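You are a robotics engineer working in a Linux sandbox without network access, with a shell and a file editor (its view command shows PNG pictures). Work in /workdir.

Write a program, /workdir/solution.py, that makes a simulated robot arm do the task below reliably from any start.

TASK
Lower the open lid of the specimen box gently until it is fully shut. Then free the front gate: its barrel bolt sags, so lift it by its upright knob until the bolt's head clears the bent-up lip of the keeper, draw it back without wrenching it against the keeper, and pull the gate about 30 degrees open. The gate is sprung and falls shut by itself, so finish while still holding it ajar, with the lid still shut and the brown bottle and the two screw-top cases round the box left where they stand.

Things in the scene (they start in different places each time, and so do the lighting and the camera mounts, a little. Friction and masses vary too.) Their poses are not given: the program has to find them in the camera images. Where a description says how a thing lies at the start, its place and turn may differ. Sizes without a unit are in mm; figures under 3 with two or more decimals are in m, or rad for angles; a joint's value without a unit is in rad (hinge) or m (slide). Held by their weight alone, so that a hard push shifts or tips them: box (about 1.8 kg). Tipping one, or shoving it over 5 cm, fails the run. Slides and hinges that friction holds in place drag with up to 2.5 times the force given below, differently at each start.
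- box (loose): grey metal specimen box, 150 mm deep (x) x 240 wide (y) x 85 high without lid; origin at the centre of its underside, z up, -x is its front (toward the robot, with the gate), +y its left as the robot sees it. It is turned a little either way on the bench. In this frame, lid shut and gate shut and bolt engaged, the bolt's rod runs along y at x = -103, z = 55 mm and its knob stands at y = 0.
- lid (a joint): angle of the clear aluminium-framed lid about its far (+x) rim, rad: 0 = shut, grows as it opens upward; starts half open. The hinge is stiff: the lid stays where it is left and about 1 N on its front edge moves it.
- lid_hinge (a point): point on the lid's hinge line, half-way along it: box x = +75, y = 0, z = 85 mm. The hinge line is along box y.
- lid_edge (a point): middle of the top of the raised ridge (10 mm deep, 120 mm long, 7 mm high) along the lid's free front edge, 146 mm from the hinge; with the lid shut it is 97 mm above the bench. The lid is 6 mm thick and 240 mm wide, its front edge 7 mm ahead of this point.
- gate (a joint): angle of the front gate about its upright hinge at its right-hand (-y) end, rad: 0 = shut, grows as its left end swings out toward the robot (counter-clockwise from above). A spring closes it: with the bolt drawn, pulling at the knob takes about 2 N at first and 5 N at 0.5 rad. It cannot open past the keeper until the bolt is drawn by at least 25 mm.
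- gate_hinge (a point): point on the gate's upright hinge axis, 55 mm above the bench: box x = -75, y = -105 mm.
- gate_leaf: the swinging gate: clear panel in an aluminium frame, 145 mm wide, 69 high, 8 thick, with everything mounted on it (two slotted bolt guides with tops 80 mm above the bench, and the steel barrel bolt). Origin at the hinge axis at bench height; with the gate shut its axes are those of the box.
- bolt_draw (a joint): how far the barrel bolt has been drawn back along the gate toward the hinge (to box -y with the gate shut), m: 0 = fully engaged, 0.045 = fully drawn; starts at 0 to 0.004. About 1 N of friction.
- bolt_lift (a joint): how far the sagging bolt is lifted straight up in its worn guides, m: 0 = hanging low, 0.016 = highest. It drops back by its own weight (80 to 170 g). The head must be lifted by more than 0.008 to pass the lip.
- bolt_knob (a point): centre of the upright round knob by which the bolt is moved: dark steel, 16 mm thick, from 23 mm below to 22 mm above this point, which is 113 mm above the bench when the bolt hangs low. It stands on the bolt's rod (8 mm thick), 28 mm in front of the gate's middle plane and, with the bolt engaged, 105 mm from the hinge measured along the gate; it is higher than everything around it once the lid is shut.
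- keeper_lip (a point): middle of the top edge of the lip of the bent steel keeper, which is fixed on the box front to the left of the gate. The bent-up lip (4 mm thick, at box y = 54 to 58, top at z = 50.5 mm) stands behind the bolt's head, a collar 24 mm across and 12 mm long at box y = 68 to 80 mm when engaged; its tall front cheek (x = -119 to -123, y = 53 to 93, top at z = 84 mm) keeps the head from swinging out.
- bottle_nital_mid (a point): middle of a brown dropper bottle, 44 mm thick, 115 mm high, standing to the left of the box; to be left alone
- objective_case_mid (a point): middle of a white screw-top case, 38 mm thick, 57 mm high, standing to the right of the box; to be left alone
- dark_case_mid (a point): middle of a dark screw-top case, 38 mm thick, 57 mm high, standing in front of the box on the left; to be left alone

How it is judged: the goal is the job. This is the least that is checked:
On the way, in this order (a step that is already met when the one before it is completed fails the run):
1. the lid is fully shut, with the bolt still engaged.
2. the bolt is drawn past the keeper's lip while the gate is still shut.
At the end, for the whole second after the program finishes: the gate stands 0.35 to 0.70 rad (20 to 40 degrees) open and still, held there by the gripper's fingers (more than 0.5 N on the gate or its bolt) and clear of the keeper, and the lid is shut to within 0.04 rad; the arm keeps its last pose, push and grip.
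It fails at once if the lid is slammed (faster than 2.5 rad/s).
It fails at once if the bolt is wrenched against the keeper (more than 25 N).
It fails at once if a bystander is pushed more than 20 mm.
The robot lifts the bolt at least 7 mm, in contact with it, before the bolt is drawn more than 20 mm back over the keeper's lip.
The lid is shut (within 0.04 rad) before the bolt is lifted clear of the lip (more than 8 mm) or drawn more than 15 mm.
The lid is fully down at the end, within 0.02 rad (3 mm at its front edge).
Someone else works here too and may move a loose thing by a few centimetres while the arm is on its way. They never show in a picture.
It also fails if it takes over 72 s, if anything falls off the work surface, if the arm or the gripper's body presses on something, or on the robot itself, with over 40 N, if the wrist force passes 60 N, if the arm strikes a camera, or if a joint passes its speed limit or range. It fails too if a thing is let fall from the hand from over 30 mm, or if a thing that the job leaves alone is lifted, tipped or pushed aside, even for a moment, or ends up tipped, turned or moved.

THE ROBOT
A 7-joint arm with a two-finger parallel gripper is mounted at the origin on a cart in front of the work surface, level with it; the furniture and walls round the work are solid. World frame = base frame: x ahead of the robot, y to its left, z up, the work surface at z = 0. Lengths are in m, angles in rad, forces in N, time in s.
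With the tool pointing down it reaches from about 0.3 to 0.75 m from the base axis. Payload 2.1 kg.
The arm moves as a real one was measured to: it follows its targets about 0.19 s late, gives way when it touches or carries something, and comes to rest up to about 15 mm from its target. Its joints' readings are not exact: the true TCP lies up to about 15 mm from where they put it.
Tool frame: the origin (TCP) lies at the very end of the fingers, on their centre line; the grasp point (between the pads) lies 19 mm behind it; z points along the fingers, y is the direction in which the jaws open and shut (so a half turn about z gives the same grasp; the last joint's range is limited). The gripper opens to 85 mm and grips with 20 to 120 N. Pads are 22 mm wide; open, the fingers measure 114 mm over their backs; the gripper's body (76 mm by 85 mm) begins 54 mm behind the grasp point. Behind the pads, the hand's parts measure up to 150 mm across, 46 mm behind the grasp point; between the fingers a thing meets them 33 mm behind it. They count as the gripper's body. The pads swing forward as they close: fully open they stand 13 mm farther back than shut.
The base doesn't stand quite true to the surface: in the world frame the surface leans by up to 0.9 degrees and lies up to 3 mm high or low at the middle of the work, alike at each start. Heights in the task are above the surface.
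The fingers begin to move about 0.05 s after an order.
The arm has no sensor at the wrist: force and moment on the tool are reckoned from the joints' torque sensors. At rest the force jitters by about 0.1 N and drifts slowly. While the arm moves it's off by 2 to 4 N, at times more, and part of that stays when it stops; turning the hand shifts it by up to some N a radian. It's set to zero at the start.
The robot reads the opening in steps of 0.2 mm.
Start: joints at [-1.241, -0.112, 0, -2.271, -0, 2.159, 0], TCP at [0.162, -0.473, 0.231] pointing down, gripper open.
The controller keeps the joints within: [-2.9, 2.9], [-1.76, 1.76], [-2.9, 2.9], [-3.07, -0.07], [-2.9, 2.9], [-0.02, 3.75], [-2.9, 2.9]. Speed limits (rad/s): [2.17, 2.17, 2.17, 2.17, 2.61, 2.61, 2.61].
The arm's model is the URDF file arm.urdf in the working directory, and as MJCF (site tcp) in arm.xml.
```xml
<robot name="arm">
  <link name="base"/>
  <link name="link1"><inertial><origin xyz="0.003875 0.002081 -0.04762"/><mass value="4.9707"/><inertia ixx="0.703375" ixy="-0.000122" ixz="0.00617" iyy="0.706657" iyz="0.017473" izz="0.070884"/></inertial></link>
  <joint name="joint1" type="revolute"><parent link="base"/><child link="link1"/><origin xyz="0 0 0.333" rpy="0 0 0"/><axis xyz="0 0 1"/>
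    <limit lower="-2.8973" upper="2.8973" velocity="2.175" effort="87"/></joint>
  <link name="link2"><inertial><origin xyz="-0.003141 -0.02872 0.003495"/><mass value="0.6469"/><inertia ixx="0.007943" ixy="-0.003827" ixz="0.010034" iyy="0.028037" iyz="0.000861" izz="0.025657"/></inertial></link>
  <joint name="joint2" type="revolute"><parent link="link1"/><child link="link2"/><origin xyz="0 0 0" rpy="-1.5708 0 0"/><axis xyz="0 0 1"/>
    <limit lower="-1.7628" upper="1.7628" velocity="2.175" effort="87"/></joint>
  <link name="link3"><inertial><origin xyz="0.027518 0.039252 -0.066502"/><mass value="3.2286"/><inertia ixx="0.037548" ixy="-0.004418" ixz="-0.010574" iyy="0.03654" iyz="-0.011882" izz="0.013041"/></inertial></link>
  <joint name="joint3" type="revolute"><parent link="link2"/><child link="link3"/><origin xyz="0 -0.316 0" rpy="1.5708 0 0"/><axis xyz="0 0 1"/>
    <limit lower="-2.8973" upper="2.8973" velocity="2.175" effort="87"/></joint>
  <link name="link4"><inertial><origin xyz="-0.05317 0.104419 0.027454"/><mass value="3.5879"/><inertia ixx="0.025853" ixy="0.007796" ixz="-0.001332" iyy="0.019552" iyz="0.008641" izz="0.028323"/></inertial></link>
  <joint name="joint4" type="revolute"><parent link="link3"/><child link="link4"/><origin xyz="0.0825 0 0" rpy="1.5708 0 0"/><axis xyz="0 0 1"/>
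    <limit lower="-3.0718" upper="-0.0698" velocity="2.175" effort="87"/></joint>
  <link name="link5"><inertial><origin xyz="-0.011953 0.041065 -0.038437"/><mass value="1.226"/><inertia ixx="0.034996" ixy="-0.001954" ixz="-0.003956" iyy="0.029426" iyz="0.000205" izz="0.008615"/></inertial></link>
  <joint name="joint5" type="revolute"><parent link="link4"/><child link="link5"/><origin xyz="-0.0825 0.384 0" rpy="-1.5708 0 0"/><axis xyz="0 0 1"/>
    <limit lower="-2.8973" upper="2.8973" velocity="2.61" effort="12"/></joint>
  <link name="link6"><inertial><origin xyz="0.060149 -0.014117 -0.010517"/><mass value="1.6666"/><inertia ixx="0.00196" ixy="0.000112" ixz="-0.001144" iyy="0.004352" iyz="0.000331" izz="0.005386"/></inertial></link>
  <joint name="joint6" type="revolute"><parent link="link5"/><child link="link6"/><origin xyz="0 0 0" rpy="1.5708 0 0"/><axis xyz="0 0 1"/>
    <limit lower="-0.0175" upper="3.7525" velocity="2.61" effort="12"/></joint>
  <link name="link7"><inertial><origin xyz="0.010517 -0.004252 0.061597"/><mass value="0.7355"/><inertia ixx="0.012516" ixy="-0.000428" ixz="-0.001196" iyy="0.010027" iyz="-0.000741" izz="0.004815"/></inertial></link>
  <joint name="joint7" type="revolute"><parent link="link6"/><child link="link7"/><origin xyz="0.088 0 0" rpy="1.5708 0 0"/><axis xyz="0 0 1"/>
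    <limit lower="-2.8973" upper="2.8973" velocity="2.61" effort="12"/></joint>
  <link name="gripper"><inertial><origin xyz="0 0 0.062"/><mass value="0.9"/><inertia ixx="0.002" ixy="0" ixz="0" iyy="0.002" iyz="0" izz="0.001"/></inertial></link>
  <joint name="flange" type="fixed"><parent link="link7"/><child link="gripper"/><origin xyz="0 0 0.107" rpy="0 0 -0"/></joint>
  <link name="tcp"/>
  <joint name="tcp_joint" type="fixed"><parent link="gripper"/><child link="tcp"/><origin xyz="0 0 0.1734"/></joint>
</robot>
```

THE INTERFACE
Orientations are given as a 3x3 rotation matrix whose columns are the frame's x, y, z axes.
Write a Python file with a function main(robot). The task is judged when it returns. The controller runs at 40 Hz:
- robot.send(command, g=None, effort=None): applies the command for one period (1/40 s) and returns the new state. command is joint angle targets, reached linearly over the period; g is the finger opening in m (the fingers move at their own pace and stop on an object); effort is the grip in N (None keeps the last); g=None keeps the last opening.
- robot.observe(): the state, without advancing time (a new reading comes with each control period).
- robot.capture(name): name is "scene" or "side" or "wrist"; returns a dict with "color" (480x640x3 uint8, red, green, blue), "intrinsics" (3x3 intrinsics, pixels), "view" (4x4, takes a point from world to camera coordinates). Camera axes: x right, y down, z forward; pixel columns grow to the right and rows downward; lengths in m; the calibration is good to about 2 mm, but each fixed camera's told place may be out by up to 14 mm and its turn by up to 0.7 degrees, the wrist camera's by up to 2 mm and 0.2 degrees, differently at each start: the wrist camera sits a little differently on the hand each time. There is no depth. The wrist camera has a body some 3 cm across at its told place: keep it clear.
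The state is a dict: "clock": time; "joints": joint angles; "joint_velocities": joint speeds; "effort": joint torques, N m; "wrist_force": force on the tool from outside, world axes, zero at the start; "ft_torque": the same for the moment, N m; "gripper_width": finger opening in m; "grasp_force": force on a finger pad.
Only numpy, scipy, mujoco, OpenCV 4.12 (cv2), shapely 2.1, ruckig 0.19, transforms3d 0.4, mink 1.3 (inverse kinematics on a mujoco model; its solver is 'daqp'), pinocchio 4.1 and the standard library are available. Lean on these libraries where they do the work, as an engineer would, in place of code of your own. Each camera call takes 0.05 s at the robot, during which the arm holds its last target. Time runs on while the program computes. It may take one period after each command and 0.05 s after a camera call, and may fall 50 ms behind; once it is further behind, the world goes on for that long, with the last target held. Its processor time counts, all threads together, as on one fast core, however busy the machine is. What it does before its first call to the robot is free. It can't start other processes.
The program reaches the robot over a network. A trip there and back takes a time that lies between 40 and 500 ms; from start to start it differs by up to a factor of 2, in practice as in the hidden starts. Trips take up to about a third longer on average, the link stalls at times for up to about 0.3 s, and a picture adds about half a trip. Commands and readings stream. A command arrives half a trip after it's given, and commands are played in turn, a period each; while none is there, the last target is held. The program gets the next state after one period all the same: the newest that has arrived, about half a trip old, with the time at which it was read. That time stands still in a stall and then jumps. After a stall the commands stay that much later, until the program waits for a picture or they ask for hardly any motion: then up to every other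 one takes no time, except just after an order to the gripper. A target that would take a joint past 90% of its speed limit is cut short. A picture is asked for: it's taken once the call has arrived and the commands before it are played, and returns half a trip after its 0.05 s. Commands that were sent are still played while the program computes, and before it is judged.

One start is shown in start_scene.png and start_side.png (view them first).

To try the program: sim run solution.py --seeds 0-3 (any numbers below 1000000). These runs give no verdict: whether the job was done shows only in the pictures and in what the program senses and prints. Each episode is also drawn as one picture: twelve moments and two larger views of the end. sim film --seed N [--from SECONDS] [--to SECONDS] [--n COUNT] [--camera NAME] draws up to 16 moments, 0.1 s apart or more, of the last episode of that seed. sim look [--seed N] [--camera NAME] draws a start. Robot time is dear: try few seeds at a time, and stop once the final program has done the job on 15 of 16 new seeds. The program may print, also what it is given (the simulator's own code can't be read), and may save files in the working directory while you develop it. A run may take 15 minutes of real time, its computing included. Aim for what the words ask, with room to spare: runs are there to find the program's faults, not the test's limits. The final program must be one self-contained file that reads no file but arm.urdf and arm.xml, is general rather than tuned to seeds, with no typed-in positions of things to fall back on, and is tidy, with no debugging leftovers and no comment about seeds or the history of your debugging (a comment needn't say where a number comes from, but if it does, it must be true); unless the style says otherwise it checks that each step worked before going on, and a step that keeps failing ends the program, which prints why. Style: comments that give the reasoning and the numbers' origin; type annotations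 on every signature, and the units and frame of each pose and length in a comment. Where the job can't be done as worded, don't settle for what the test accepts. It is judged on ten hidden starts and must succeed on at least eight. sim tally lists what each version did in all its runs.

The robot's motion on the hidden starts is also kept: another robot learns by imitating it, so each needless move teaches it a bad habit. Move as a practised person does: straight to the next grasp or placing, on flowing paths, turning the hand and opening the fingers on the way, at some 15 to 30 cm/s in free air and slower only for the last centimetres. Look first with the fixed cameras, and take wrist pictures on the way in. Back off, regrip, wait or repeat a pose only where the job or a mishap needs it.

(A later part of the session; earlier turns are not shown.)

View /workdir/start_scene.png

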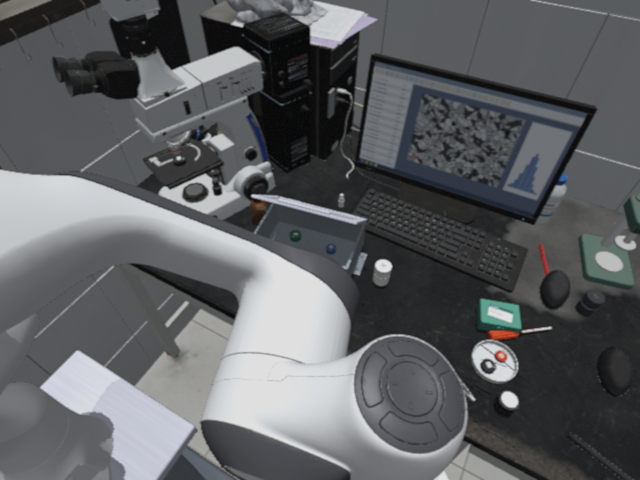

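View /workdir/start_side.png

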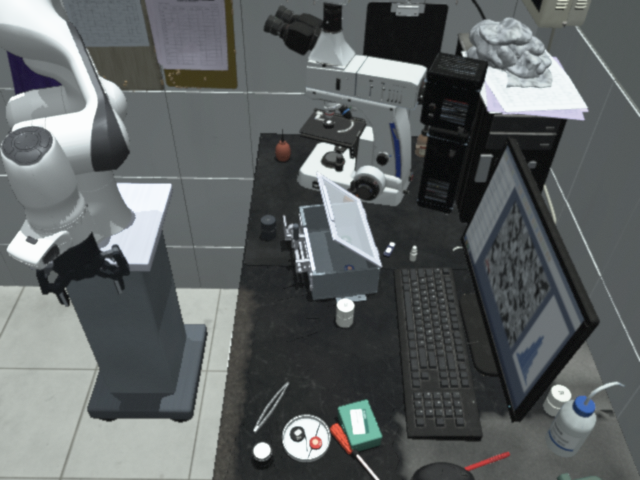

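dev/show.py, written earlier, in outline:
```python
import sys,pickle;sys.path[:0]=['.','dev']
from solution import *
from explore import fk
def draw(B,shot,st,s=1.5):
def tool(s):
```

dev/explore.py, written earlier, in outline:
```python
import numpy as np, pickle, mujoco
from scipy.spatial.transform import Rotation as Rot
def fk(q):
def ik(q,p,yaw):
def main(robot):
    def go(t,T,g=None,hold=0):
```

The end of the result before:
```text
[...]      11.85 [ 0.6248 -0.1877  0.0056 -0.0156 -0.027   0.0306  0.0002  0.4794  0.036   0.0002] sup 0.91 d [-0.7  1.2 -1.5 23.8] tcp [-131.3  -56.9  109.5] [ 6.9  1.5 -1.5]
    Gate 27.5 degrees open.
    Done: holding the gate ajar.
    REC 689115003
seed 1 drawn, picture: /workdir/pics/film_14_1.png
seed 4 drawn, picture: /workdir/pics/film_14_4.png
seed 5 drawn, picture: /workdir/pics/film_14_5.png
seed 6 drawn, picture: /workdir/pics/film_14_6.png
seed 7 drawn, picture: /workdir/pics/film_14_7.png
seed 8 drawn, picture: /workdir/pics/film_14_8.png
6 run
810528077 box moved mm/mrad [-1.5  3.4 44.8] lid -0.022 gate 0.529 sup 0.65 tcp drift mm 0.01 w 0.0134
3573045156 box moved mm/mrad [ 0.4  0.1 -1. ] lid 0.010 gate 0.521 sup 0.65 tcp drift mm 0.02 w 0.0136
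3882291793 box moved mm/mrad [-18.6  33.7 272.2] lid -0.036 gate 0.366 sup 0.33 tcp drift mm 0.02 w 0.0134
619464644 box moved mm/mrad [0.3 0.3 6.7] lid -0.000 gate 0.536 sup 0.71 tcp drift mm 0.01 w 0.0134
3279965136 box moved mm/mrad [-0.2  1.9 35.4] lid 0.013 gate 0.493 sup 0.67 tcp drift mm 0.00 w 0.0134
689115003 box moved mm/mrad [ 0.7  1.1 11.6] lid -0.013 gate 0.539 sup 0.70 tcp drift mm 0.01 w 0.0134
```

```bash
cd /workdir; export OMP_NUM_THREADS=1 OPENBLAS_NUM_THREADS=1; cat > dev/wr.py <<'E'
import sys;sys.path[:0]=['.','dev']
from show import *
import explore as X
from scipy.signal import savgol_filter
m,d=X.m,X.d
np.set_printoptions(precision=2)
for k in sys.argv[1:]:
  log,pics,_=pickle.load(open(f'data/run_{k}.pkl','rb'));print(k)
  QT=np.array([l[0] for l in log]);Q=np.array([l[2]['joints'] for l in log]);V=np.array([l[2]['joint_velocities'] for l in log]);n=len(Q)
  W=np.array([l[1] for l in log]);Pp=np.array([fk(q)[0] for q in Q])
  dl=min(np.arange(2,25,.25),key=lambda dl:np.sum((np.interp(np.arange(30,70)-dl,np.arange(n),W[:,0])-Pp[30:70,0])**2))
  qt=np.stack([np.interp(np.arange(n)-dl,np.arange(n),QT[:,j]) for j in range(7)],1)
  a=pics[3][4];b=log[a][3];U=Rotation.from_euler('z',-b[5]);s0=log[a+3][2]
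  for i in list(range(a-12,a,4))+list(range(a+3,pics[4][4]+8,4)):
    p,R=fk(Q[i]);F=np.zeros((6,7));T=F.copy();mujoco.mj_jacBody(m,d,F[:3],F[3:],m.body('gripper').id);mujoco.mj_jacSite(m,d,T[:3],T[3:],0)
    K=F.T*FLANGE_STIFFNESS@F+np.diag(JOINT_STIFFNESS);D=F.T*FLANGE_DAMPING@F+np.diag(JOINT_DAMPING)
    tq=K@(qt[i]-Q[i])-D@V[i]-np.where(V[i]>0,FRICTION_FORWARD,FRICTION_BACKWARD)
    e=(Rotation.from_matrix(R)*DOWN.inv()).as_euler('XYZ');s=log[i][2]
    print(i,'%.3f'%(e[2]-b[5]),'j7 %.2f'%-tq[6],'eff7 %.2f'%-(s['effort'][6]),'F',U.apply(np.linalg.lstsq(T.T,tq,rcond=None)[0][:3]),'sens',-U.apply(s['wrist_force']-s0['wrist_force']),-U.apply(s['ft_torque']-s0['ft_torque']),(abs(V[i])>.004).astype(int),(U.apply(p-b[:3])*1e3).round(1))
E
python dev/wr.py 3882291793 619464644 810528077
```

View /workdir/pics/film_14_5.png

```text
3882291793
294 0.001 j7 -0.00 eff7 0.01 F [ 0.33 -1.85  1.01] sens [1.03 1.29 1.84] [ 0.75 -0.09 -0.32] [1 1 1 1 1 1 1] [-102.1  -17.6  121.2]
298 0.001 j7 -0.01 eff7 0.08 F [ 0.21 -1.36  1.14] sens [1.17 0.8  2.27] [ 0.66 -0.05 -0.25] [1 1 1 1 1 1 1] [-102.2  -24.3  121.1]
302 0.001 j7 -0.04 eff7 0.38 F [-0.34 -0.04  1.46] sens [ 0.4  -0.47  1.72] [0.12 0.11 0.03] [1 1 1 1 1 1 1] [-102.2  -30.7  121.2]
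309 0.000 j7 -0.03 eff7 0.35 F [10.45 -2.76 -7.77] sens [-0. -0. -0.] [-0. -0. -0.] [0 0 0 0 0 0 0] [-102.3  -38.6  121.3]
313 0.000 j7 -0.04 eff7 0.35 F [ 3.89 -4.35 -3.3 ] sens [0.04 0.05 0.02] [-0.    0.01  0.  ] [0 0 0 0 0 0 0] [-102.3  -38.6  121.3]
317 0.001 j7 0.06 eff7 0.39 F [ 9.06 -5.15 -2.5 ] sens [-0.17  0.05  0.05] [0.02 0.06 0.04] [0 0 0 0 0 0 1] [-102.3  -38.6  121.3]
321 0.005 j7 0.33 eff7 0.49 F [ 1.37 -2.02 -1.8 ] sens [-1.27  0.51  0.53] [0.27 0.42 0.1 ] [1 0 0 0 0 1 1] [-102.4  -38.9  121.3]
325 0.024 j7 0.58 eff7 0.70 F [-3.8  -0.72  1.28] sens [-2.35  0.25  1.84] [0.46 0.85 0.27] [1 1 1 1 1 1 1] [-103.   -39.9  121. ]
329 0.062 j7 0.68 eff7 0.56 F [-3.3  -0.38  0.79] sens [-2.27  0.83  1.78] [0.63 0.8  0.17] [1 1 1 1 1 1 1] [-104.9  -41.4  120. ]
333 0.118 j7 0.67 eff7 0.43 F [-2.36 -0.01  0.68] sens [-2.72  2.68  2.67] [1.31 1.06 0.09] [1 1 1 1 1 1 1] [-108.2  -43.2  118.3]
337 0.181 j7 0.65 eff7 0.28 F [-2.09 -0.05  0.85] sens [-0.83  1.46  2.31] [ 0.88  0.37 -0.02] [1 1 1 1 1 1 1] [-111.9  -45.5  116.4]
341 0.244 j7 0.66 eff7 0.52 F [-2.04 -0.04  0.84] sens [-0.02 -0.82  3.23] [0.3  0.31 0.22] [1 1 1 1 1 1 1] [-115.7  -48.1  114.5]
345 0.308 j7 0.68 eff7 0.06 F [-2.14 -0.09  0.75] sens [-0.89  2.5   1.94] [ 1.16  0.32 -0.22] [1 1 1 1 1 1 1] [-119.   -50.9  112.8]
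349 0.372 j7 0.63 eff7 -0.00 F [-2.14 -0.14  0.68] sens [-2.66  3.68  1.88] [ 1.51  0.86 -0.28] [1 1 1 1 1 1 1] [-121.9  -53.7  111.3]
353 0.434 j7 0.42 eff7 0.21 F [-1.92  0.31  0.83] sens [-1.88  1.34  0.57] [ 0.65  0.39 -0.05] [1 0 1 1 1 1 1] [-124.4  -56.3  109.9]
357 0.485 j7 0.20 eff7 -0.19 F [-1.66  0.71  0.38] sens [-0.66  2.35 -1.71] [ 1.01  0.1  -0.41] [1 1 1 1 1 1 1] [-126.2  -58.5  108.8]
361 0.533 j7 0.28 eff7 0.07 F [-6.78  1.76  4.76] sens [-2.84  1.92  1.57] [ 1.07  0.97 -0.27] [0 0 0 0 0 0 0] [-127.2  -60.1  108.9]
365 0.533 j7 0.97 eff7 0.07 F [-9.86 -1.02  2.22] sens [-2.84  1.99  1.68] [ 1.06  0.98 -0.26] [0 0 0 0 0 0 0] [-127.2  -60.1  108.9]
619464644
311 0.002 j7 -0.00 eff7 0.44 F [ 0.77 -3.27  1.18] sens [-0.65  2.73  0.3 ] [ 0.42  0.14 -0.45] [1 1 1 1 1 1 1] [-102.1  -12.8  120.5]
315 0.002 j7 -0.01 eff7 0.56 F [ 0.62 -2.83  1.31] sens [-0.49  1.92  0.1 ] [ 0.32  0.1  -0.35] [1 1 1 1 1 1 1] [-102.1  -19.5  120.5]
319 0.001 j7 -0.03 eff7 0.52 F [-0.05 -1.36  1.67] sens [-1.75  0.86 -0.85] [ 0.28  0.2  -0.37] [1 1 1 1 1 1 1] [-102.2  -26.2  120.5]
326 0.001 j7 -0.03 eff7 0.89 F [14.69 -9.9  -1.73] sens [-0. -0. -0.] [-0. -0. -0.] [0 0 0 0 0 0 0] [-102.4  -35.5  120.6]
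330 0.001 j7 -0.04 eff7 0.90 F [ 14.66 -10.43  -1.89] sens [ 0.19 -0.13 -0.12] [-0.   -0.01 -0.  ] [0 0 0 0 0 0 0] [-102.4  -35.5  120.6]
334 0.001 j7 0.03 eff7 0.91 F [ 5.02 -5.16  1.77] sens [ 0.14 -0.13  0.02] [ 0.01 -0.01  0.01] [0 0 0 0 0 0 0] [-102.4  -35.5  120.6]
338 0.004 j7 0.26 eff7 0.98 F [-3.38  0.05 -3.69] sens [-0.23 -0.18 -0.29] [0.05 0.07 0.04] [1 0 0 0 0 0 1] [-102.4  -35.7  120.6]
342 0.021 j7 0.51 eff7 1.23 F [-4.71 -0.93  2.45] sens [ 0.98  0.27 -1.77] [ 0.27 -0.28  0.29] [1 1 1 1 0 1 1] [-103.2  -36.3  120. ]
346 0.056 j7 0.65 eff7 1.39 F [-2.1  -1.25  0.3 ] sens [ 1.87  1.39 -1.45] [ 0.52 -0.33  0.47] [1 1 1 1 0 1 1] [-105.6  -37.2  118.5]
350 0.111 j7 0.64 eff7 1.17 F [-5.13  0.    4.68] sens [ 0.18  1.82 -1.85] [ 0.74 -0.11  0.29] [1 1 1 1 0 1 1] [-109.2  -38.8  116.6]
354 0.173 j7 0.61 eff7 1.26 F [-1.82 -0.3   1.43] sens [ 0.82  2.37 -0.02] [ 0.61 -0.04  0.42] [1 1 1 1 1 1 1] [-113.1  -40.9  114.6]
358 0.236 j7 0.62 eff7 1.12 F [-4.75  0.45  4.74] sens [ 0.17  3.19 -0.87] [ 0.89 -0.02  0.28] [1 1 1 1 0 1 1] [-117.   -43.4  112.8]
362 0.299 j7 0.65 eff7 1.04 F [-3.86  0.09  3.87] sens [-1.04  2.56 -0.94] [0.79 0.18 0.19] [1 1 1 1 0 1 1] [-120.7  -46.1  111.2]
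366 0.362 j7 0.67 eff7 0.92 F [-2.09 -0.35  2.09] sens [-2.02  2.49 -1.23] [0.87 0.3  0.07] [1 1 1 1 0 1 1] [-124.3  -49.   109.8]
370 0.423 j7 0.52 eff7 1.24 F [-0.58  0.    0.98] sens [ 1.3   3.73 -4.4 ] [ 1.11 -0.34  0.44] [1 1 1 1 1 1 1] [-127.6  -52.   108.4]
374 0.474 j7 0.32 eff7 1.20 F [ 0.82 -0.16 -1.  ] sens [ 0.21  2.19 -2.84] [ 0.77 -0.05  0.41] [1 1 1 1 1 1 1] [-130.3  -54.9  108.4]
378 0.526 j7 0.47 eff7 1.27 F [-10.4    6.88   3.2 ] sens [ 0.05  3.08 -2.85] [ 0.78 -0.01  0.4 ] [0 0 0 0 0 0 0] [-132.4  -57.8  108.2]
382 0.526 j7 0.32 eff7 1.29 F [-3.35  1.47 -4.73] sens [ 0.06  3.19 -2.78] [ 0.79 -0.01  0.4 ] [0 0 0 0 0 0 0] [-132.4  -57.8  108.2]
810528077
301 -0.000 j7 -0.04 eff7 0.02 F [ 0.89 -3.08  0.64] sens [ 0.45  1.02 -0.39] [ 0.04 -0.    0.1 ] [1 1 1 1 1 1 1] [-102.   -11.6  121. ]
305 -0.000 j7 -0.04 eff7 -0.14 F [ 0.8  -2.79  0.74] sens [ 0.48 -1.22  1.43] [-0.07 -0.13 -0.08] [1 1 1 1 1 1 1] [-102.1  -18.1  121. ]
309 -0.001 j7 -0.05 eff7 -0.06 F [ 0.13 -1.45  1.15] sens [0.64 0.03 2.04] [-0.03 -0.18  0.02] [1 1 1 1 1 1 1] [-102.2  -24.7  121. ]
316 -0.001 j7 0.79 eff7 -0.08 F [ 3.44 -3.73  1.39] sens [-0. -0. -0.] [-0. -0. -0.] [0 0 0 0 0 0 0] [-102.3  -35.3  121.2]
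320 -0.001 j7 0.78 eff7 -0.09 F [-3.15 -4.17  1.77] sens [-0.11  0.12 -0.13] [-0.01  0.01 -0.01] [0 0 0 0 0 0 0] [-102.3  -35.3  121.2]
324 -0.001 j7 0.80 eff7 -0.08 F [ 2.83 -7.32  0.96] sens [-0.08  0.05 -0.05] [-0.01  0.01  0.  ] [0 0 0 0 0 0 0] [-102.3  -35.3  121.2]
328 0.001 j7 0.16 eff7 0.00 F [-5.79  0.45  3.01] sens [-0.56  0.16 -0.13] [0.01 0.11 0.05] [1 0 0 0 0 0 1] [-102.4  -35.4  121.2]
332 0.013 j7 0.44 eff7 -0.03 F [-9.9   2.73  6.03] sens [-2.06 -0.71 -0.97] [ 0.04  0.25 -0.02] [1 0 0 1 0 1 1] [-102.9  -35.9  121.1]
336 0.044 j7 0.62 eff7 0.02 F [-6.12  0.35  3.34] sens [-2.87  0.48  1.36] [0.22 0.18 0.05] [1 1 1 1 0 1 1] [-104.2  -37.1  120.3]
340 0.095 j7 0.64 eff7 0.11 F [-2.52 -0.48  0.57] sens [-1.62  1.98  1.83] [0.45 0.13 0.17] [1 1 1 1 1 1 1] [-107.4  -38.6  118.6]
344 0.156 j7 0.58 eff7 0.17 F [-5.16  1.19  4.09] sens [-2.32  3.11  0.25] [0.53 0.26 0.29] [1 1 1 1 0 1 1] [-111.1  -40.6  116.6]
348 0.219 j7 0.60 eff7 0.11 F [-3.9   0.64  2.97] sens [-2.81  2.08  1.02] [0.52 0.22 0.24] [1 1 1 1 0 1 1] [-115.   -43.   114.6]
352 0.282 j7 0.62 eff7 0.11 F [-1.88 -0.28  0.74] sens [-2.25  1.75  1.78] [0.56 0.18 0.22] [1 0 1 1 0 1 1] [-118.6  -45.5  112.9]
356 0.345 j7 0.62 eff7 0.04 F [-0.67 -1.2  -0.67] sens [-1.67  0.93  2.58] [0.52 0.19 0.17] [1 0 1 1 1 1 1] [-121.8  -48.6  111.5]
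360 0.408 j7 0.52 eff7 0.21 F [-1.6   0.03  0.35] sens [-1.1   2.89  0.76] [0.56 0.38 0.33] [1 0 1 1 1 1 1] [-124.8  -51.8  110.6]
364 0.463 j7 0.32 eff7 0.25 F [-1.33  0.77  0.29] sens [-1.57  3.83  2.16] [0.63 0.28 0.43] [1 1 1 1 1 1 1] [-127.1  -54.7  109.8]
368 0.525 j7 1.27 eff7 0.33 F [-7.42  0.77 -5.47] sens [-2.49  2.96  0.81] [0.58 0.37 0.41] [0 0 0 0 0 0 0] [-129.4  -58.2  108.1]
372 0.525 j7 0.30 eff7 0.33 F [-3.77  3.46 -6.45] sens [-2.54  3.17  0.86] [0.58 0.37 0.42] [0 0 0 0 0 0 0] [-129.4  -58.2  108.1]
```

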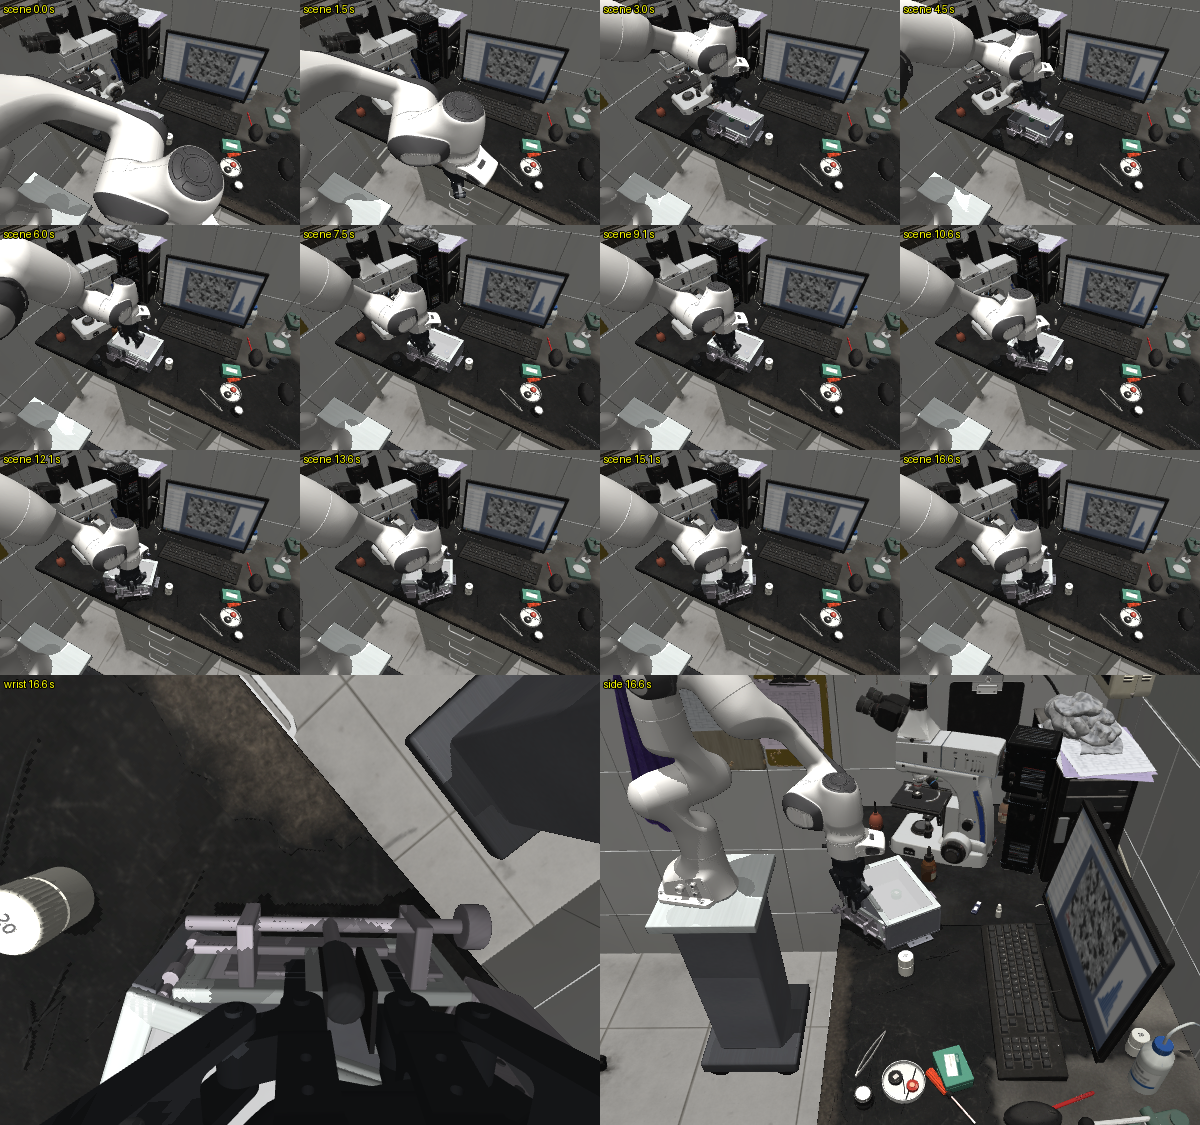

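```bash
cd /workdir; cat > dev/exp.py <<'E'

def swing(self,goal,P=0,M=(0,0),F=(0,0),v=.08,tag=''):
    lever=self.tcp()-GATE_HINGE;start,turn=self.box[GATE],self.arm.waypoint[5]-self.box[YAW];path=[]
    for k,sh in enumerate(np.linspace(0,1,7)[1:]):
        sw=sh*(goal-start);pt=GATE_HINGE+Rotation.from_euler('z',sw).apply(lever);r=min(1,2*sh);pt[2]-=r*self.box[LIFT]
        w=self.waypoint(pt,(F[0]*r,F[1]*r,-P*r),turn+sw,GATE_PRELOAD+GATE_SPRING*(start+sw));w[9:11]=self.upright().apply((M[0]*r,M[1]*r,0))[:2];path.append(w)
    self.arm.move(path,v,.25);self.box[GATE],self.box[LIFT]=goal,0
    self.look_at_gate([0,.05,.1,.15,.2],[-.008,-.004,0,.004]);print('==',tag,'goal',goal,'gate %.3f'%self.box[GATE],self.arm.state['ft_torque'].round(2))
def og(self):
    swing(self,.45,v=.02,tag='slow')
    swing(self,.25,P=10,tag='back')
    swing(self,.55,P=10,v=.04,tag='press10')
    swing(self,.25,M=(-.8,0),tag='back')
    swing(self,.52,M=(-.8,0),v=.04,tag='Mx-')
Job.open_gate=og
FORCE_LIMIT=30
E
cat dev/recorded.py dev/exp.py > dev/x.py; sim run dev/x.py --seeds 5
```

```text
seed 5: ran (22.12 s, 1.42 s of it while the program computed)
  peaks (forces smoothed over 0.04 s; joint_speed as a share of its limit): {'wrist_N': 13.99, 'joint_speed': 0.23}
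  printed:
     0.23 [ 0.5561 -0.1242  0.0003  0.0004 -0.0007 -0.0224  0.4907  0.     -0.      0.    ] sup 0.79 d [ 556.1 -124.2    0.3  -22.4] tcp [-386.1 -357.9  231.5] [ 0.  -0.   0.1]
     3.23 [ 0.5672 -0.137   0.0052 -0.0316 -0.0192 -0.0434  0.4761  0.      0.0008 -0.    ] sup 0.86 d [ 11.1 -12.8   4.9 -21. ] tcp [-31.6  11.5 202.2] [ 0.4 -2.6 -0.5]
     5.63 [ 0.5697 -0.1363  0.0056 -0.0294 -0.0241 -0.0395  0.0002  0.      0.001  -0.    ] sup 0.80 d [2.5 0.7 0.4 3.9] tcp [-28.5  -1.   90. ] [ 0.4 -2.3 10.1]
    Fingertips +2.9 mm from the shut lid's top.
     9.50 [ 0.5686 -0.1363  0.0048 -0.0297 -0.0241 -0.039   0.      0.0017  0.0365  0.0132] sup 0.86 d [-1.1 -0.  -0.9  0.4] tcp [-102.4  -38.6  121.4] [ 0.4 -1.   1. ]
    Bolt lifted 13.2 mm and drawn 36.5 mm.
     13.17 [ 0.5635 -0.1319  0.0037 -0.0277 -0.0252  0.061   0.0001  0.3418  0.0338  0.0002] sup 0.87 d [ -5.1   4.5  -1.  100. ] tcp [-124.4  -48.7  110. ] [ 1.8 -3.  -0.1]
    == slow goal 0.45 gate 0.342 [-0.92 -0.25  0.4 ]
     14.35 [ 0.5598 -0.1272  0.0039 -0.0273 -0.027   0.1344  0.      0.1811  0.0324  0.0001] sup 0.88 d [-3.7  4.7  0.2 73.5] tcp [-115.   -40.5  109.3] [ 1.5 -3.   9.4]
    == back goal 0.25 gate 0.181 [-0.97 -0.29  0.42]
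     16.32 [ 0.5504 -0.1176  0.0037 -0.025  -0.028   0.306   0.0001  0.3871  0.0266 -0.0023] sup 0.80 d [ -9.4   9.6  -0.2 171.5] tcp [-131.2  -45.2  107.9] [ 2.  -2.4  7.8]
    == press10 goal 0.55 gate 0.387 [-0.78 -0.82  0.63]
     17.60 [ 0.5492 -0.115   0.0041 -0.026  -0.0277  0.3422  0.0003  0.2166  0.0269  0.001 ] sup 0.86 d [-1.2  2.6  0.5 36.3] tcp [-118.1  -36.4  110.3] [ 1.6 -1.3 -2.3]
    == back goal 0.25 gate 0.217 [-0.5  -0.34  0.46]
     19.38 [ 0.5441 -0.1134  0.004  -0.0249 -0.027   0.4234  0.0003  0.4243  0.025   0.0006] sup 0.85 d [-5.1  1.6 -0.2 81.1] tcp [-131.9  -45.7  110.1] [ 1.1 -1.8  0.2]
    == Mx- goal 0.52 gate 0.424 [-0.55  0.28  0.4 ]
    Done: holding the gate ajar.
    REC 3882291793
seed 5 drawn, picture: /workdir/pics/film_15_5.png
1 run
```

```bash
cd /workdir; python - <<'E'
s=open('dev/exp.py').read()
s=s[:s.index('def og')]+'''
def og(self):
    swing(self,.55,P=10,M=(-1.0,1.3),v=.04,tag='press centre')
    swing(self,.0,v=.06,tag='shut')
    p=self.tcp()
    self.arm.move([self.waypoint(p+(0.03,0,0.005),turn=self.arm.waypoint[5]-self.box[YAW])],.012,.25)
    self.look_at_gate([0,.05,.1,-.05,-.1],[0.])
    p=self.tcp()
    self.arm.move([self.waypoint(p+(-0.0,-0.04,0),turn=self.arm.waypoint[5]-self.box[YAW])],.015,.25)
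    self.look_at_gate([0,.05,.1,-.05,-.1],[0.,.005,.01])
Job.open_gate=og
FORCE_LIMIT=30
'''
open('dev/exp.py','w').write(s)
E
cat dev/recorded.py dev/exp.py > dev/x.py; sim run dev/x.py --seeds 5; sed 's/list(range(a-12,a,4))+list(range(a+3,pics\[4\]\[4\]+8,4))/range(a+12,n-36,6)/' dev/wr.py > dev/wr2.py; python dev/wr2.py 3882291793
```

```text
seed 5: ran (23.64 s, 1.36 s of it while the program computed)
  peaks (forces smoothed over 0.04 s; joint_speed as a share of its limit): {'wrist_N': 13.99, 'joint_speed': 0.23}
  printed:
     0.23 [ 0.5561 -0.1242  0.0003  0.0004 -0.0007 -0.0224  0.4907  0.     -0.      0.    ] sup 0.79 d [ 556.1 -124.2    0.3  -22.4] tcp [-386.1 -357.9  231.5] [ 0.  -0.   0.1]
     3.23 [ 0.5672 -0.137   0.0052 -0.0316 -0.0192 -0.0434  0.4761  0.      0.0008 -0.    ] sup 0.86 d [ 11.1 -12.8   4.9 -21. ] tcp [-31.6  11.5 202.2] [ 0.4 -2.6 -0.5]
     5.63 [ 0.5697 -0.1363  0.0056 -0.0294 -0.0241 -0.0395  0.0002  0.      0.001  -0.    ] sup 0.80 d [2.5 0.7 0.4 3.9] tcp [-28.5  -1.   90. ] [ 0.4 -2.3 10.1]
    Fingertips +2.9 mm from the shut lid's top.
     9.50 [ 0.5686 -0.1363  0.0048 -0.0297 -0.0241 -0.039   0.      0.0017  0.0365  0.0132] sup 0.86 d [-1.1 -0.  -0.9  0.4] tcp [-102.4  -38.6  121.4] [ 0.4 -1.   1. ]
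    Bolt lifted 13.2 mm and drawn 36.5 mm.
     12.09 [ 0.5583 -0.1267  0.0033 -0.0266 -0.0251  0.113   0.      0.4097  0.0311 -0.0009] sup 0.82 d [-10.3   9.6  -1.4 152. ] tcp [-130.2  -50.1  108.9] [ 1.5 -1.9  8.4]
    == press centre goal 0.55 gate 0.410 [-0.61 -0.71  0.57]
     13.92 [ 0.5595 -0.1253  0.0044 -0.0276 -0.0242  0.1193  0.0001  0.0009  0.0307  0.001 ] sup 0.91 d [1.2 1.3 1.1 6.4] tcp [-102.5  -32.7  109.5] [ 1.  -2.6 -0.6]
    == shut goal 0.0 gate 0.001 [-1.05 -0.31  0.48]
     17.42 [ 0.5819 -0.1234  0.0049 -0.0286 -0.0239  0.118   0.     -0.0013  0.0307  0.002 ] sup 0.91 d [22.4  1.9  0.5 -1.3] tcp [-102.2  -32.6  110.4] [-4.  -2.7 -0.7]
     20.88 [ 0.5846 -0.1408  0.0057 -0.0278 -0.0228  0.1339  0.      0.0003  0.0459  0.0009] sup 0.76 d [  2.7 -17.3   0.7  15.9] tcp [-102.6  -46.9  108.8] [-0.1 -0.8  1.6]
    Done: holding the gate ajar.
    REC 3882291793
seed 5 drawn, picture: /workdir/pics/film_16_5.png
1 run
3882291793
318 0.001 j7 0.11 eff7 0.38 F [13.65 -5.   -4.63] sens [-0.1   0.02  0.26] [0.04 0.04 0.02] [0 0 0 0 0 0 1] [-102.5  -38.7  121.4]
324 0.017 j7 0.38 eff7 0.65 F [-3.9   0.01  1.03] sens [-2.12  0.06  1.32] [0.34 0.76 0.25] [1 0 1 1 0 1 1] [-102.9  -39.5  121. ]
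330 0.058 j7 0.27 eff7 0.31 F [-11.36   2.71   8.29] sens [-2.11  1.39  2.41] [ 0.84  0.84 -0.02] [1 0 1 1 0 1 1] [-105.6  -41.   118.2]
336 0.105 j7 0.27 eff7 0.25 F [-5.33  1.11  2.7 ] sens [-2.44  1.58  2.1 ] [ 0.87  0.87 -0.07] [1 0 1 1 0 1 1] [-109.3  -42.4  114.8]
342 0.151 j7 0.28 eff7 0.26 F [-4.3   0.75  2.02] sens [-2.25  1.42  2.6 ] [ 0.98  1.03 -0.08] [1 0 1 1 0 1 1] [-114.1  -43.1  110.7]
348 0.198 j7 0.33 eff7 0.16 F [-5.83  0.77 -1.17] sens [-2.58  2.79 -3.38] [ 1.3   1.05 -0.16] [1 1 1 1 1 1 1] [-117.2  -44.2  108.8]
354 0.244 j7 0.35 eff7 0.13 F [-6.52  1.16 -3.81] sens [-1.37  1.65 -8.3 ] [ 0.71  0.48 -0.19] [1 1 1 1 0 1 1] [-119.1  -46.4  108.6]
360 0.293 j7 0.37 eff7 0.05 F [-2.29 -0.15 -9.49] sens [-1.68  2.17 -7.97] [ 1.01  0.8  -0.27] [1 1 1 1 0 1 1] [-121.1  -48.7  108.5]
366 0.343 j7 0.37 eff7 0.19 F [-2.42 -0.24 -9.59] sens [-2.49  1.5  -7.47] [ 0.92  1.22 -0.14] [1 1 1 1 0 1 1] [-123.5  -51.2  108.4]
372 0.393 j7 0.37 eff7 0.29 F [-2.48 -0.42 -9.51] sens [-3.91  1.57 -7.49] [ 0.92  1.69 -0.05] [1 1 1 1 1 1 1] [-125.9  -53.4  108.2]
378 0.443 j7 0.36 eff7 0.16 F [-2.69 -0.69 -9.29] sens [-2.82  0.9  -7.95] [ 0.7   1.27 -0.16] [1 1 1 1 1 1 1] [-127.9  -55.5  108. ]
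384 0.494 j7 0.34 eff7 0.27 F [-2.96 -0.93 -9.09] sens [-3.15  0.01 -8.03] [ 0.39  1.33 -0.06] [1 1 1 1 1 1 1] [-129.6  -57.4  107.8]
390 0.542 j7 0.10 eff7 -0.37 F [-2.17 -0.5  -9.29] sens [-0.17  1.5  -7.37] [ 0.9   0.56 -0.65] [1 1 1 1 1 1 1] [-131.2  -59.3  107.6]
396 0.570 j7 0.07 eff7 -0.19 F [-13.46   3.17  -2.67] sens [-1.16  1.05 -7.27] [ 0.75  0.89 -0.54] [0 0 0 0 0 0 0] [-131.8  -60.1  107.5]
402 0.570 j7 -0.73 eff7 -0.49 F [ -0.24  -0.72 -10.63] sens [-1.12  1.01 -7.19] [ 0.74  0.87 -0.53] [0 0 0 0 0 0 0] [-131.8  -60.1  107.5]
408 0.558 j7 -0.36 eff7 -1.22 F [-0.2   0.79 -7.24] sens [-1.25  1.76 -6.8 ] [ 0.86  0.88 -0.69] [1 0 1 0 1 1 1] [-131.5  -59.7  107.5]
414 0.514 j7 -0.36 eff7 -1.05 F [-3.91  0.46  2.27] sens [ 0.77  1.12 -1.14] [ 0.7  -0.31 -0.53] [1 1 1 1 0 1 1] [-127.   -55.8  108.9]
420 0.444 j7 -0.31 eff7 -0.75 F [-0.17 -0.15  2.97] sens [-1.44  1.24  1.01] [ 0.83  0.6  -0.31] [1 1 1 1 0 0 1] [-122.9  -51.6  109. ]
426 0.372 j7 -0.32 eff7 -1.13 F [-0.55 -0.14 -0.52] sens [-0.21  2.67  2.43] [ 1.53  0.41 -0.66] [1 1 1 1 1 0 1] [-118.7  -47.7  109. ]
432 0.301 j7 -0.35 eff7 -0.94 F [-0.56 -0.12 -0.49] sens [-1.43  2.62  1.83] [ 1.44  0.68 -0.47] [1 1 1 1 1 1 1] [-114.6  -44.1  109. ]
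438 0.231 j7 -0.30 eff7 -1.12 F [-1.16 -0.26 -0.26] sens [0.01 2.61 2.28] [ 1.48  0.26 -0.65] [1 1 1 1 1 1 1] [-110.3  -40.9  109.1]
444 0.172 j7 0.01 eff7 -0.65 F [-3.16 -0.63  0.49] sens [-1.31  0.83  1.78] [ 0.9   0.56 -0.26] [1 1 1 1 1 1 1] [-106.4  -38.4  109.1]
450 0.149 j7 -0.11 eff7 -0.90 F [11.01 -2.97 -0.7 ] sens [-0.71  1.65  1.66] [ 1.15  0.46 -0.42] [0 0 0 0 0 0 0] [-105.6  -37.8  109.1]
456 0.149 j7 -0.11 eff7 -0.90 F [ 0.03  0.83 -0.18] sens [-0.61  1.66  1.98] [ 1.16  0.45 -0.42] [0 0 0 0 0 0 0] [-105.6  -37.8  109.1]
462 0.149 j7 -0.11 eff7 -0.92 F [ 0.08  1.02 -0.15] sens [0.69 1.66 1.49] [ 1.14  0.14 -0.44] [0 1 0 1 1 1 1] [-105.5  -37.8  109.2]
468 0.149 j7 -0.10 eff7 -0.94 F [ 0.89  1.04 -0.27] sens [1.5  1.66 1.59] [ 1.17 -0.02 -0.46] [0 1 0 1 1 1 1] [-105.4  -37.8  109.2]
474 0.148 j7 -0.11 eff7 -1.01 F [ 1.57 -0.17 -0.65] sens [2.61 1.87 0.75] [ 1.12 -0.38 -0.54] [0 1 0 1 1 1 1] [-105.3  -37.8  109.2]
480 0.148 j7 -0.11 eff7 -1.10 F [ 2.42 -0.14 -0.78] sens [3.79 1.93 0.3 ] [ 1.07 -0.74 -0.6 ] [0 1 0 1 1 1 1] [-105.3  -37.8  109.2]
486 0.147 j7 -0.11 eff7 -1.15 F [ 3.28  1.18 -0.48] sens [4.82 2.11 0.18] [ 1.1  -1.01 -0.66] [0 1 0 1 1 1 1] [-105.2  -37.8  109.2]
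492 0.146 j7 -0.12 eff7 -1.15 F [ 3.81  0.02 -0.75] sens [5.48 1.86 0.71] [ 1.05 -1.12 -0.66] [0 1 0 1 1 1 1] [-105.1  -37.8  109.2]
498 0.147 j7 -0.14 eff7 -1.03 F [ 3.41  0.34 -0.3 ] sens [4.45 1.84 1.48] [ 1.11 -0.75 -0.56] [1 1 0 1 1 1 1] [-103.8  -38.   109.3]
504 0.147 j7 -0.14 eff7 -0.97 F [2.99 0.46 0.07] sens [4.11 1.81 1.93] [ 1.11 -0.6  -0.5 ] [1 1 0 1 1 1 1] [-101.8  -37.8  109.3]
510 0.146 j7 -0.14 eff7 -1.11 F [2.81 0.48 0.24] sens [4.37 2.31 1.91] [ 1.23 -0.77 -0.63] [1 1 0 1 1 1 1] [-99.8 -37.6 109.3]
516 0.146 j7 -0.13 eff7 -0.99 F [2.82 0.52 0.46] sens [4.51 1.3  1.4 ] [ 0.86 -0.89 -0.51] [1 1 0 1 1 1 1] [-98.  -37.3 109.4]
522 0.146 j7 -0.13 eff7 -1.04 F [2.81 0.54 0.64] sens [4.76 1.45 1.93] [ 0.96 -0.92 -0.56] [1 1 0 1 1 1 1] [-96.3 -37.  109.4]
528 0.145 j7 -0.13 eff7 -1.09 F [2.81 0.55 0.83] sens [4.44 2.32 2.54] [ 1.29 -0.71 -0.62] [1 1 0 1 1 1 1] [-94.6 -36.7 109.5]
534 0.145 j7 -0.12 eff7 -0.97 F [2.69 0.59 1.  ] sens [3.38 2.66 3.06] [ 1.41 -0.36 -0.51] [1 1 0 1 1 1 1] [-92.9 -36.3 109.5]
540 0.144 j7 -0.12 eff7 -0.95 F [2.69 0.57 1.2 ] sens [2.53 3.21 2.93] [ 1.55 -0.18 -0.48] [1 1 0 1 1 1 1] [-91.2 -36.  109.5]
546 0.144 j7 -0.11 eff7 -0.73 F [2.7  0.61 1.39] sens [2.58 1.84 2.43] [ 1.07 -0.21 -0.27] [1 1 0 1 1 1 1] [-89.5 -35.7 109.6]
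552 0.144 j7 -0.12 eff7 -1.00 F [2.71 0.58 1.36] sens [3.15 2.89 1.68] [ 1.26 -0.54 -0.52] [1 1 0 1 1 1 1] [-87.8 -35.4 109.7]
558 0.143 j7 -0.11 eff7 -1.05 F [2.74 0.57 1.37] sens [4.04 2.41 0.75] [ 0.99 -0.93 -0.59] [1 1 0 1 1 1 1] [-86.1 -35.1 110. ]
564 0.143 j7 -0.13 eff7 -1.24 F [2.93 1.84 1.79] sens [4.9  3.09 1.4 ] [ 1.26 -1.09 -0.75] [1 1 0 1 1 1 1] [-84.6 -34.9 110.3]
570 0.143 j7 -0.13 eff7 -1.00 F [ 8.66  1.28 -0.4 ] sens [4.35 1.91 1.92] [ 0.95 -0.83 -0.52] [0 0 0 0 0 0 0] [-83.1 -34.8 110.6]
576 0.143 j7 -0.82 eff7 -0.95 F [3.92 1.92 0.59] sens [4.33 1.89 1.68] [ 0.96 -0.83 -0.52] [0 0 0 0 0 0 0] [-83.1 -34.8 110.6]
582 0.144 j7 -0.14 eff7 -0.11 F [ 6.95 -1.37 -3.43] sens [4.23 1.27 2.02] [ 0.85 -0.75 -0.45] [0 1 0 1 0 1 1] [-83.  -34.8 110.5]
588 0.145 j7 -0.14 eff7 -0.26 F [ 3.87 -1.09  3.99] sens [4.03 1.59 1.93] [ 0.99 -0.68 -0.57] [1 1 1 1 0 0 1] [-83.  -35.8 110.3]
594 0.145 j7 -0.15 eff7 -0.21 F [ 3.63 -0.83  3.86] sens [3.93 1.14 1.59] [ 0.81 -0.73 -0.53] [1 1 1 1 0 0 1] [-82.7 -38.  110.3]
600 0.145 j7 -0.15 eff7 -0.07 F [ 2.16 -0.45  0.81] sens [3.5  0.44 1.93] [ 0.65 -0.55 -0.39] [1 1 1 1 0 0 1] [-82.4 -40.4 110.3]
606 0.145 j7 -0.15 eff7 -0.02 F [ 2.03 -0.53  0.79] sens [3.11 0.19 1.34] [ 0.49 -0.56 -0.35] [1 1 1 1 1 0 1] [-82.1 -42.5 110.2]
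612 0.145 j7 -0.15 eff7 -0.14 F [ 3.1  -0.84  3.72] sens [3.32 0.69 1.74] [ 0.69 -0.57 -0.47] [1 1 1 1 1 0 1] [-81.8 -44.7 110.1]
618 0.145 j7 -0.15 eff7 -0.07 F [ 2.93 -0.92  3.68] sens [2.42 0.92 1.24] [ 0.71 -0.38 -0.4 ] [1 1 1 1 1 0 1] [-81.5 -46.7 110.1]
624 0.146 j7 -0.18 eff7 -0.26 F [ 1.37 -2.21  0.25] sens [ 3.32 -0.06  0.96] [ 0.35 -0.7  -0.57] [1 1 0 1 0 0 1] [-81.2 -48.6 109.9]
630 0.148 j7 -0.20 eff7 -0.31 F [ 2.85 -2.34  3.36] sens [ 4.02 -0.82  0.06] [ 0.15 -0.93 -0.62] [0 1 1 1 0 0 1] [-80.7 -49.2 109.8]
636 0.149 j7 -0.23 eff7 -0.16 F [ 1.4  -2.49  0.28] sens [ 2.66 -1.55  0.51] [ 0.02 -0.52 -0.49] [1 1 1 1 0 0 1] [-80.3 -50.  109.9]
642 0.151 j7 -0.27 eff7 -0.24 F [ 6.39 -3.8  -1.1 ] sens [ 1.82 -0.78  0.18] [ 0.21 -0.27 -0.57] [1 1 1 1 0 0 1] [-79.7 -51.3 109.9]
648 0.153 j7 -0.31 eff7 -0.09 F [ 4.85 -3.73 -4.16] sens [ 0.58 -1.26 -0.5 ] [-0.01 -0.   -0.42] [1 1 1 1 0 0 1] [-79.2 -52.7 109.9]
654 0.154 j7 -0.32 eff7 0.00 F [ 5.85 -4.09 -1.3 ] sens [-0.23 -1.56 -1.09] [-0.17  0.12 -0.34] [1 1 1 1 0 0 1] [-78.6 -54.4 109.9]
660 0.154 j7 -0.31 eff7 -0.14 F [ 1.68 -3.32  2.84] sens [ 0.14 -0.81 -0.32] [ 0.09  0.09 -0.48] [1 1 1 1 0 0 1] [-78.1 -56.6 109.9]
666 0.154 j7 -0.30 eff7 -0.20 F [ 0.25 -2.89 -0.22] sens [ 0.74 -1.15  0.63] [ 0.17  0.07 -0.54] [1 1 1 1 0 0 1] [-77.7 -58.9 109.8]
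672 0.153 j7 -0.30 eff7 -0.16 F [ 1.57 -3.32  2.64] sens [ 0.78 -1.48 -0.07] [-0.08 -0.06 -0.51] [1 1 1 1 0 0 1] [-77.4 -61.1 109.8]
678 0.153 j7 -0.29 eff7 -0.35 F [ 1.55 -3.37  2.54] sens [ 1.31 -1.04  0.08] [ 0.06 -0.22 -0.68] [1 1 1 1 0 0 1] [-77.1 -63.2 109.8]
684 0.153 j7 -0.29 eff7 -0.14 F [ 1.53 -3.42  2.42] sens [ 0.03 -1.    0.21] [ 0.09  0.22 -0.48] [1 1 1 1 0 0 1] [-76.9 -65.3 109.7]
```

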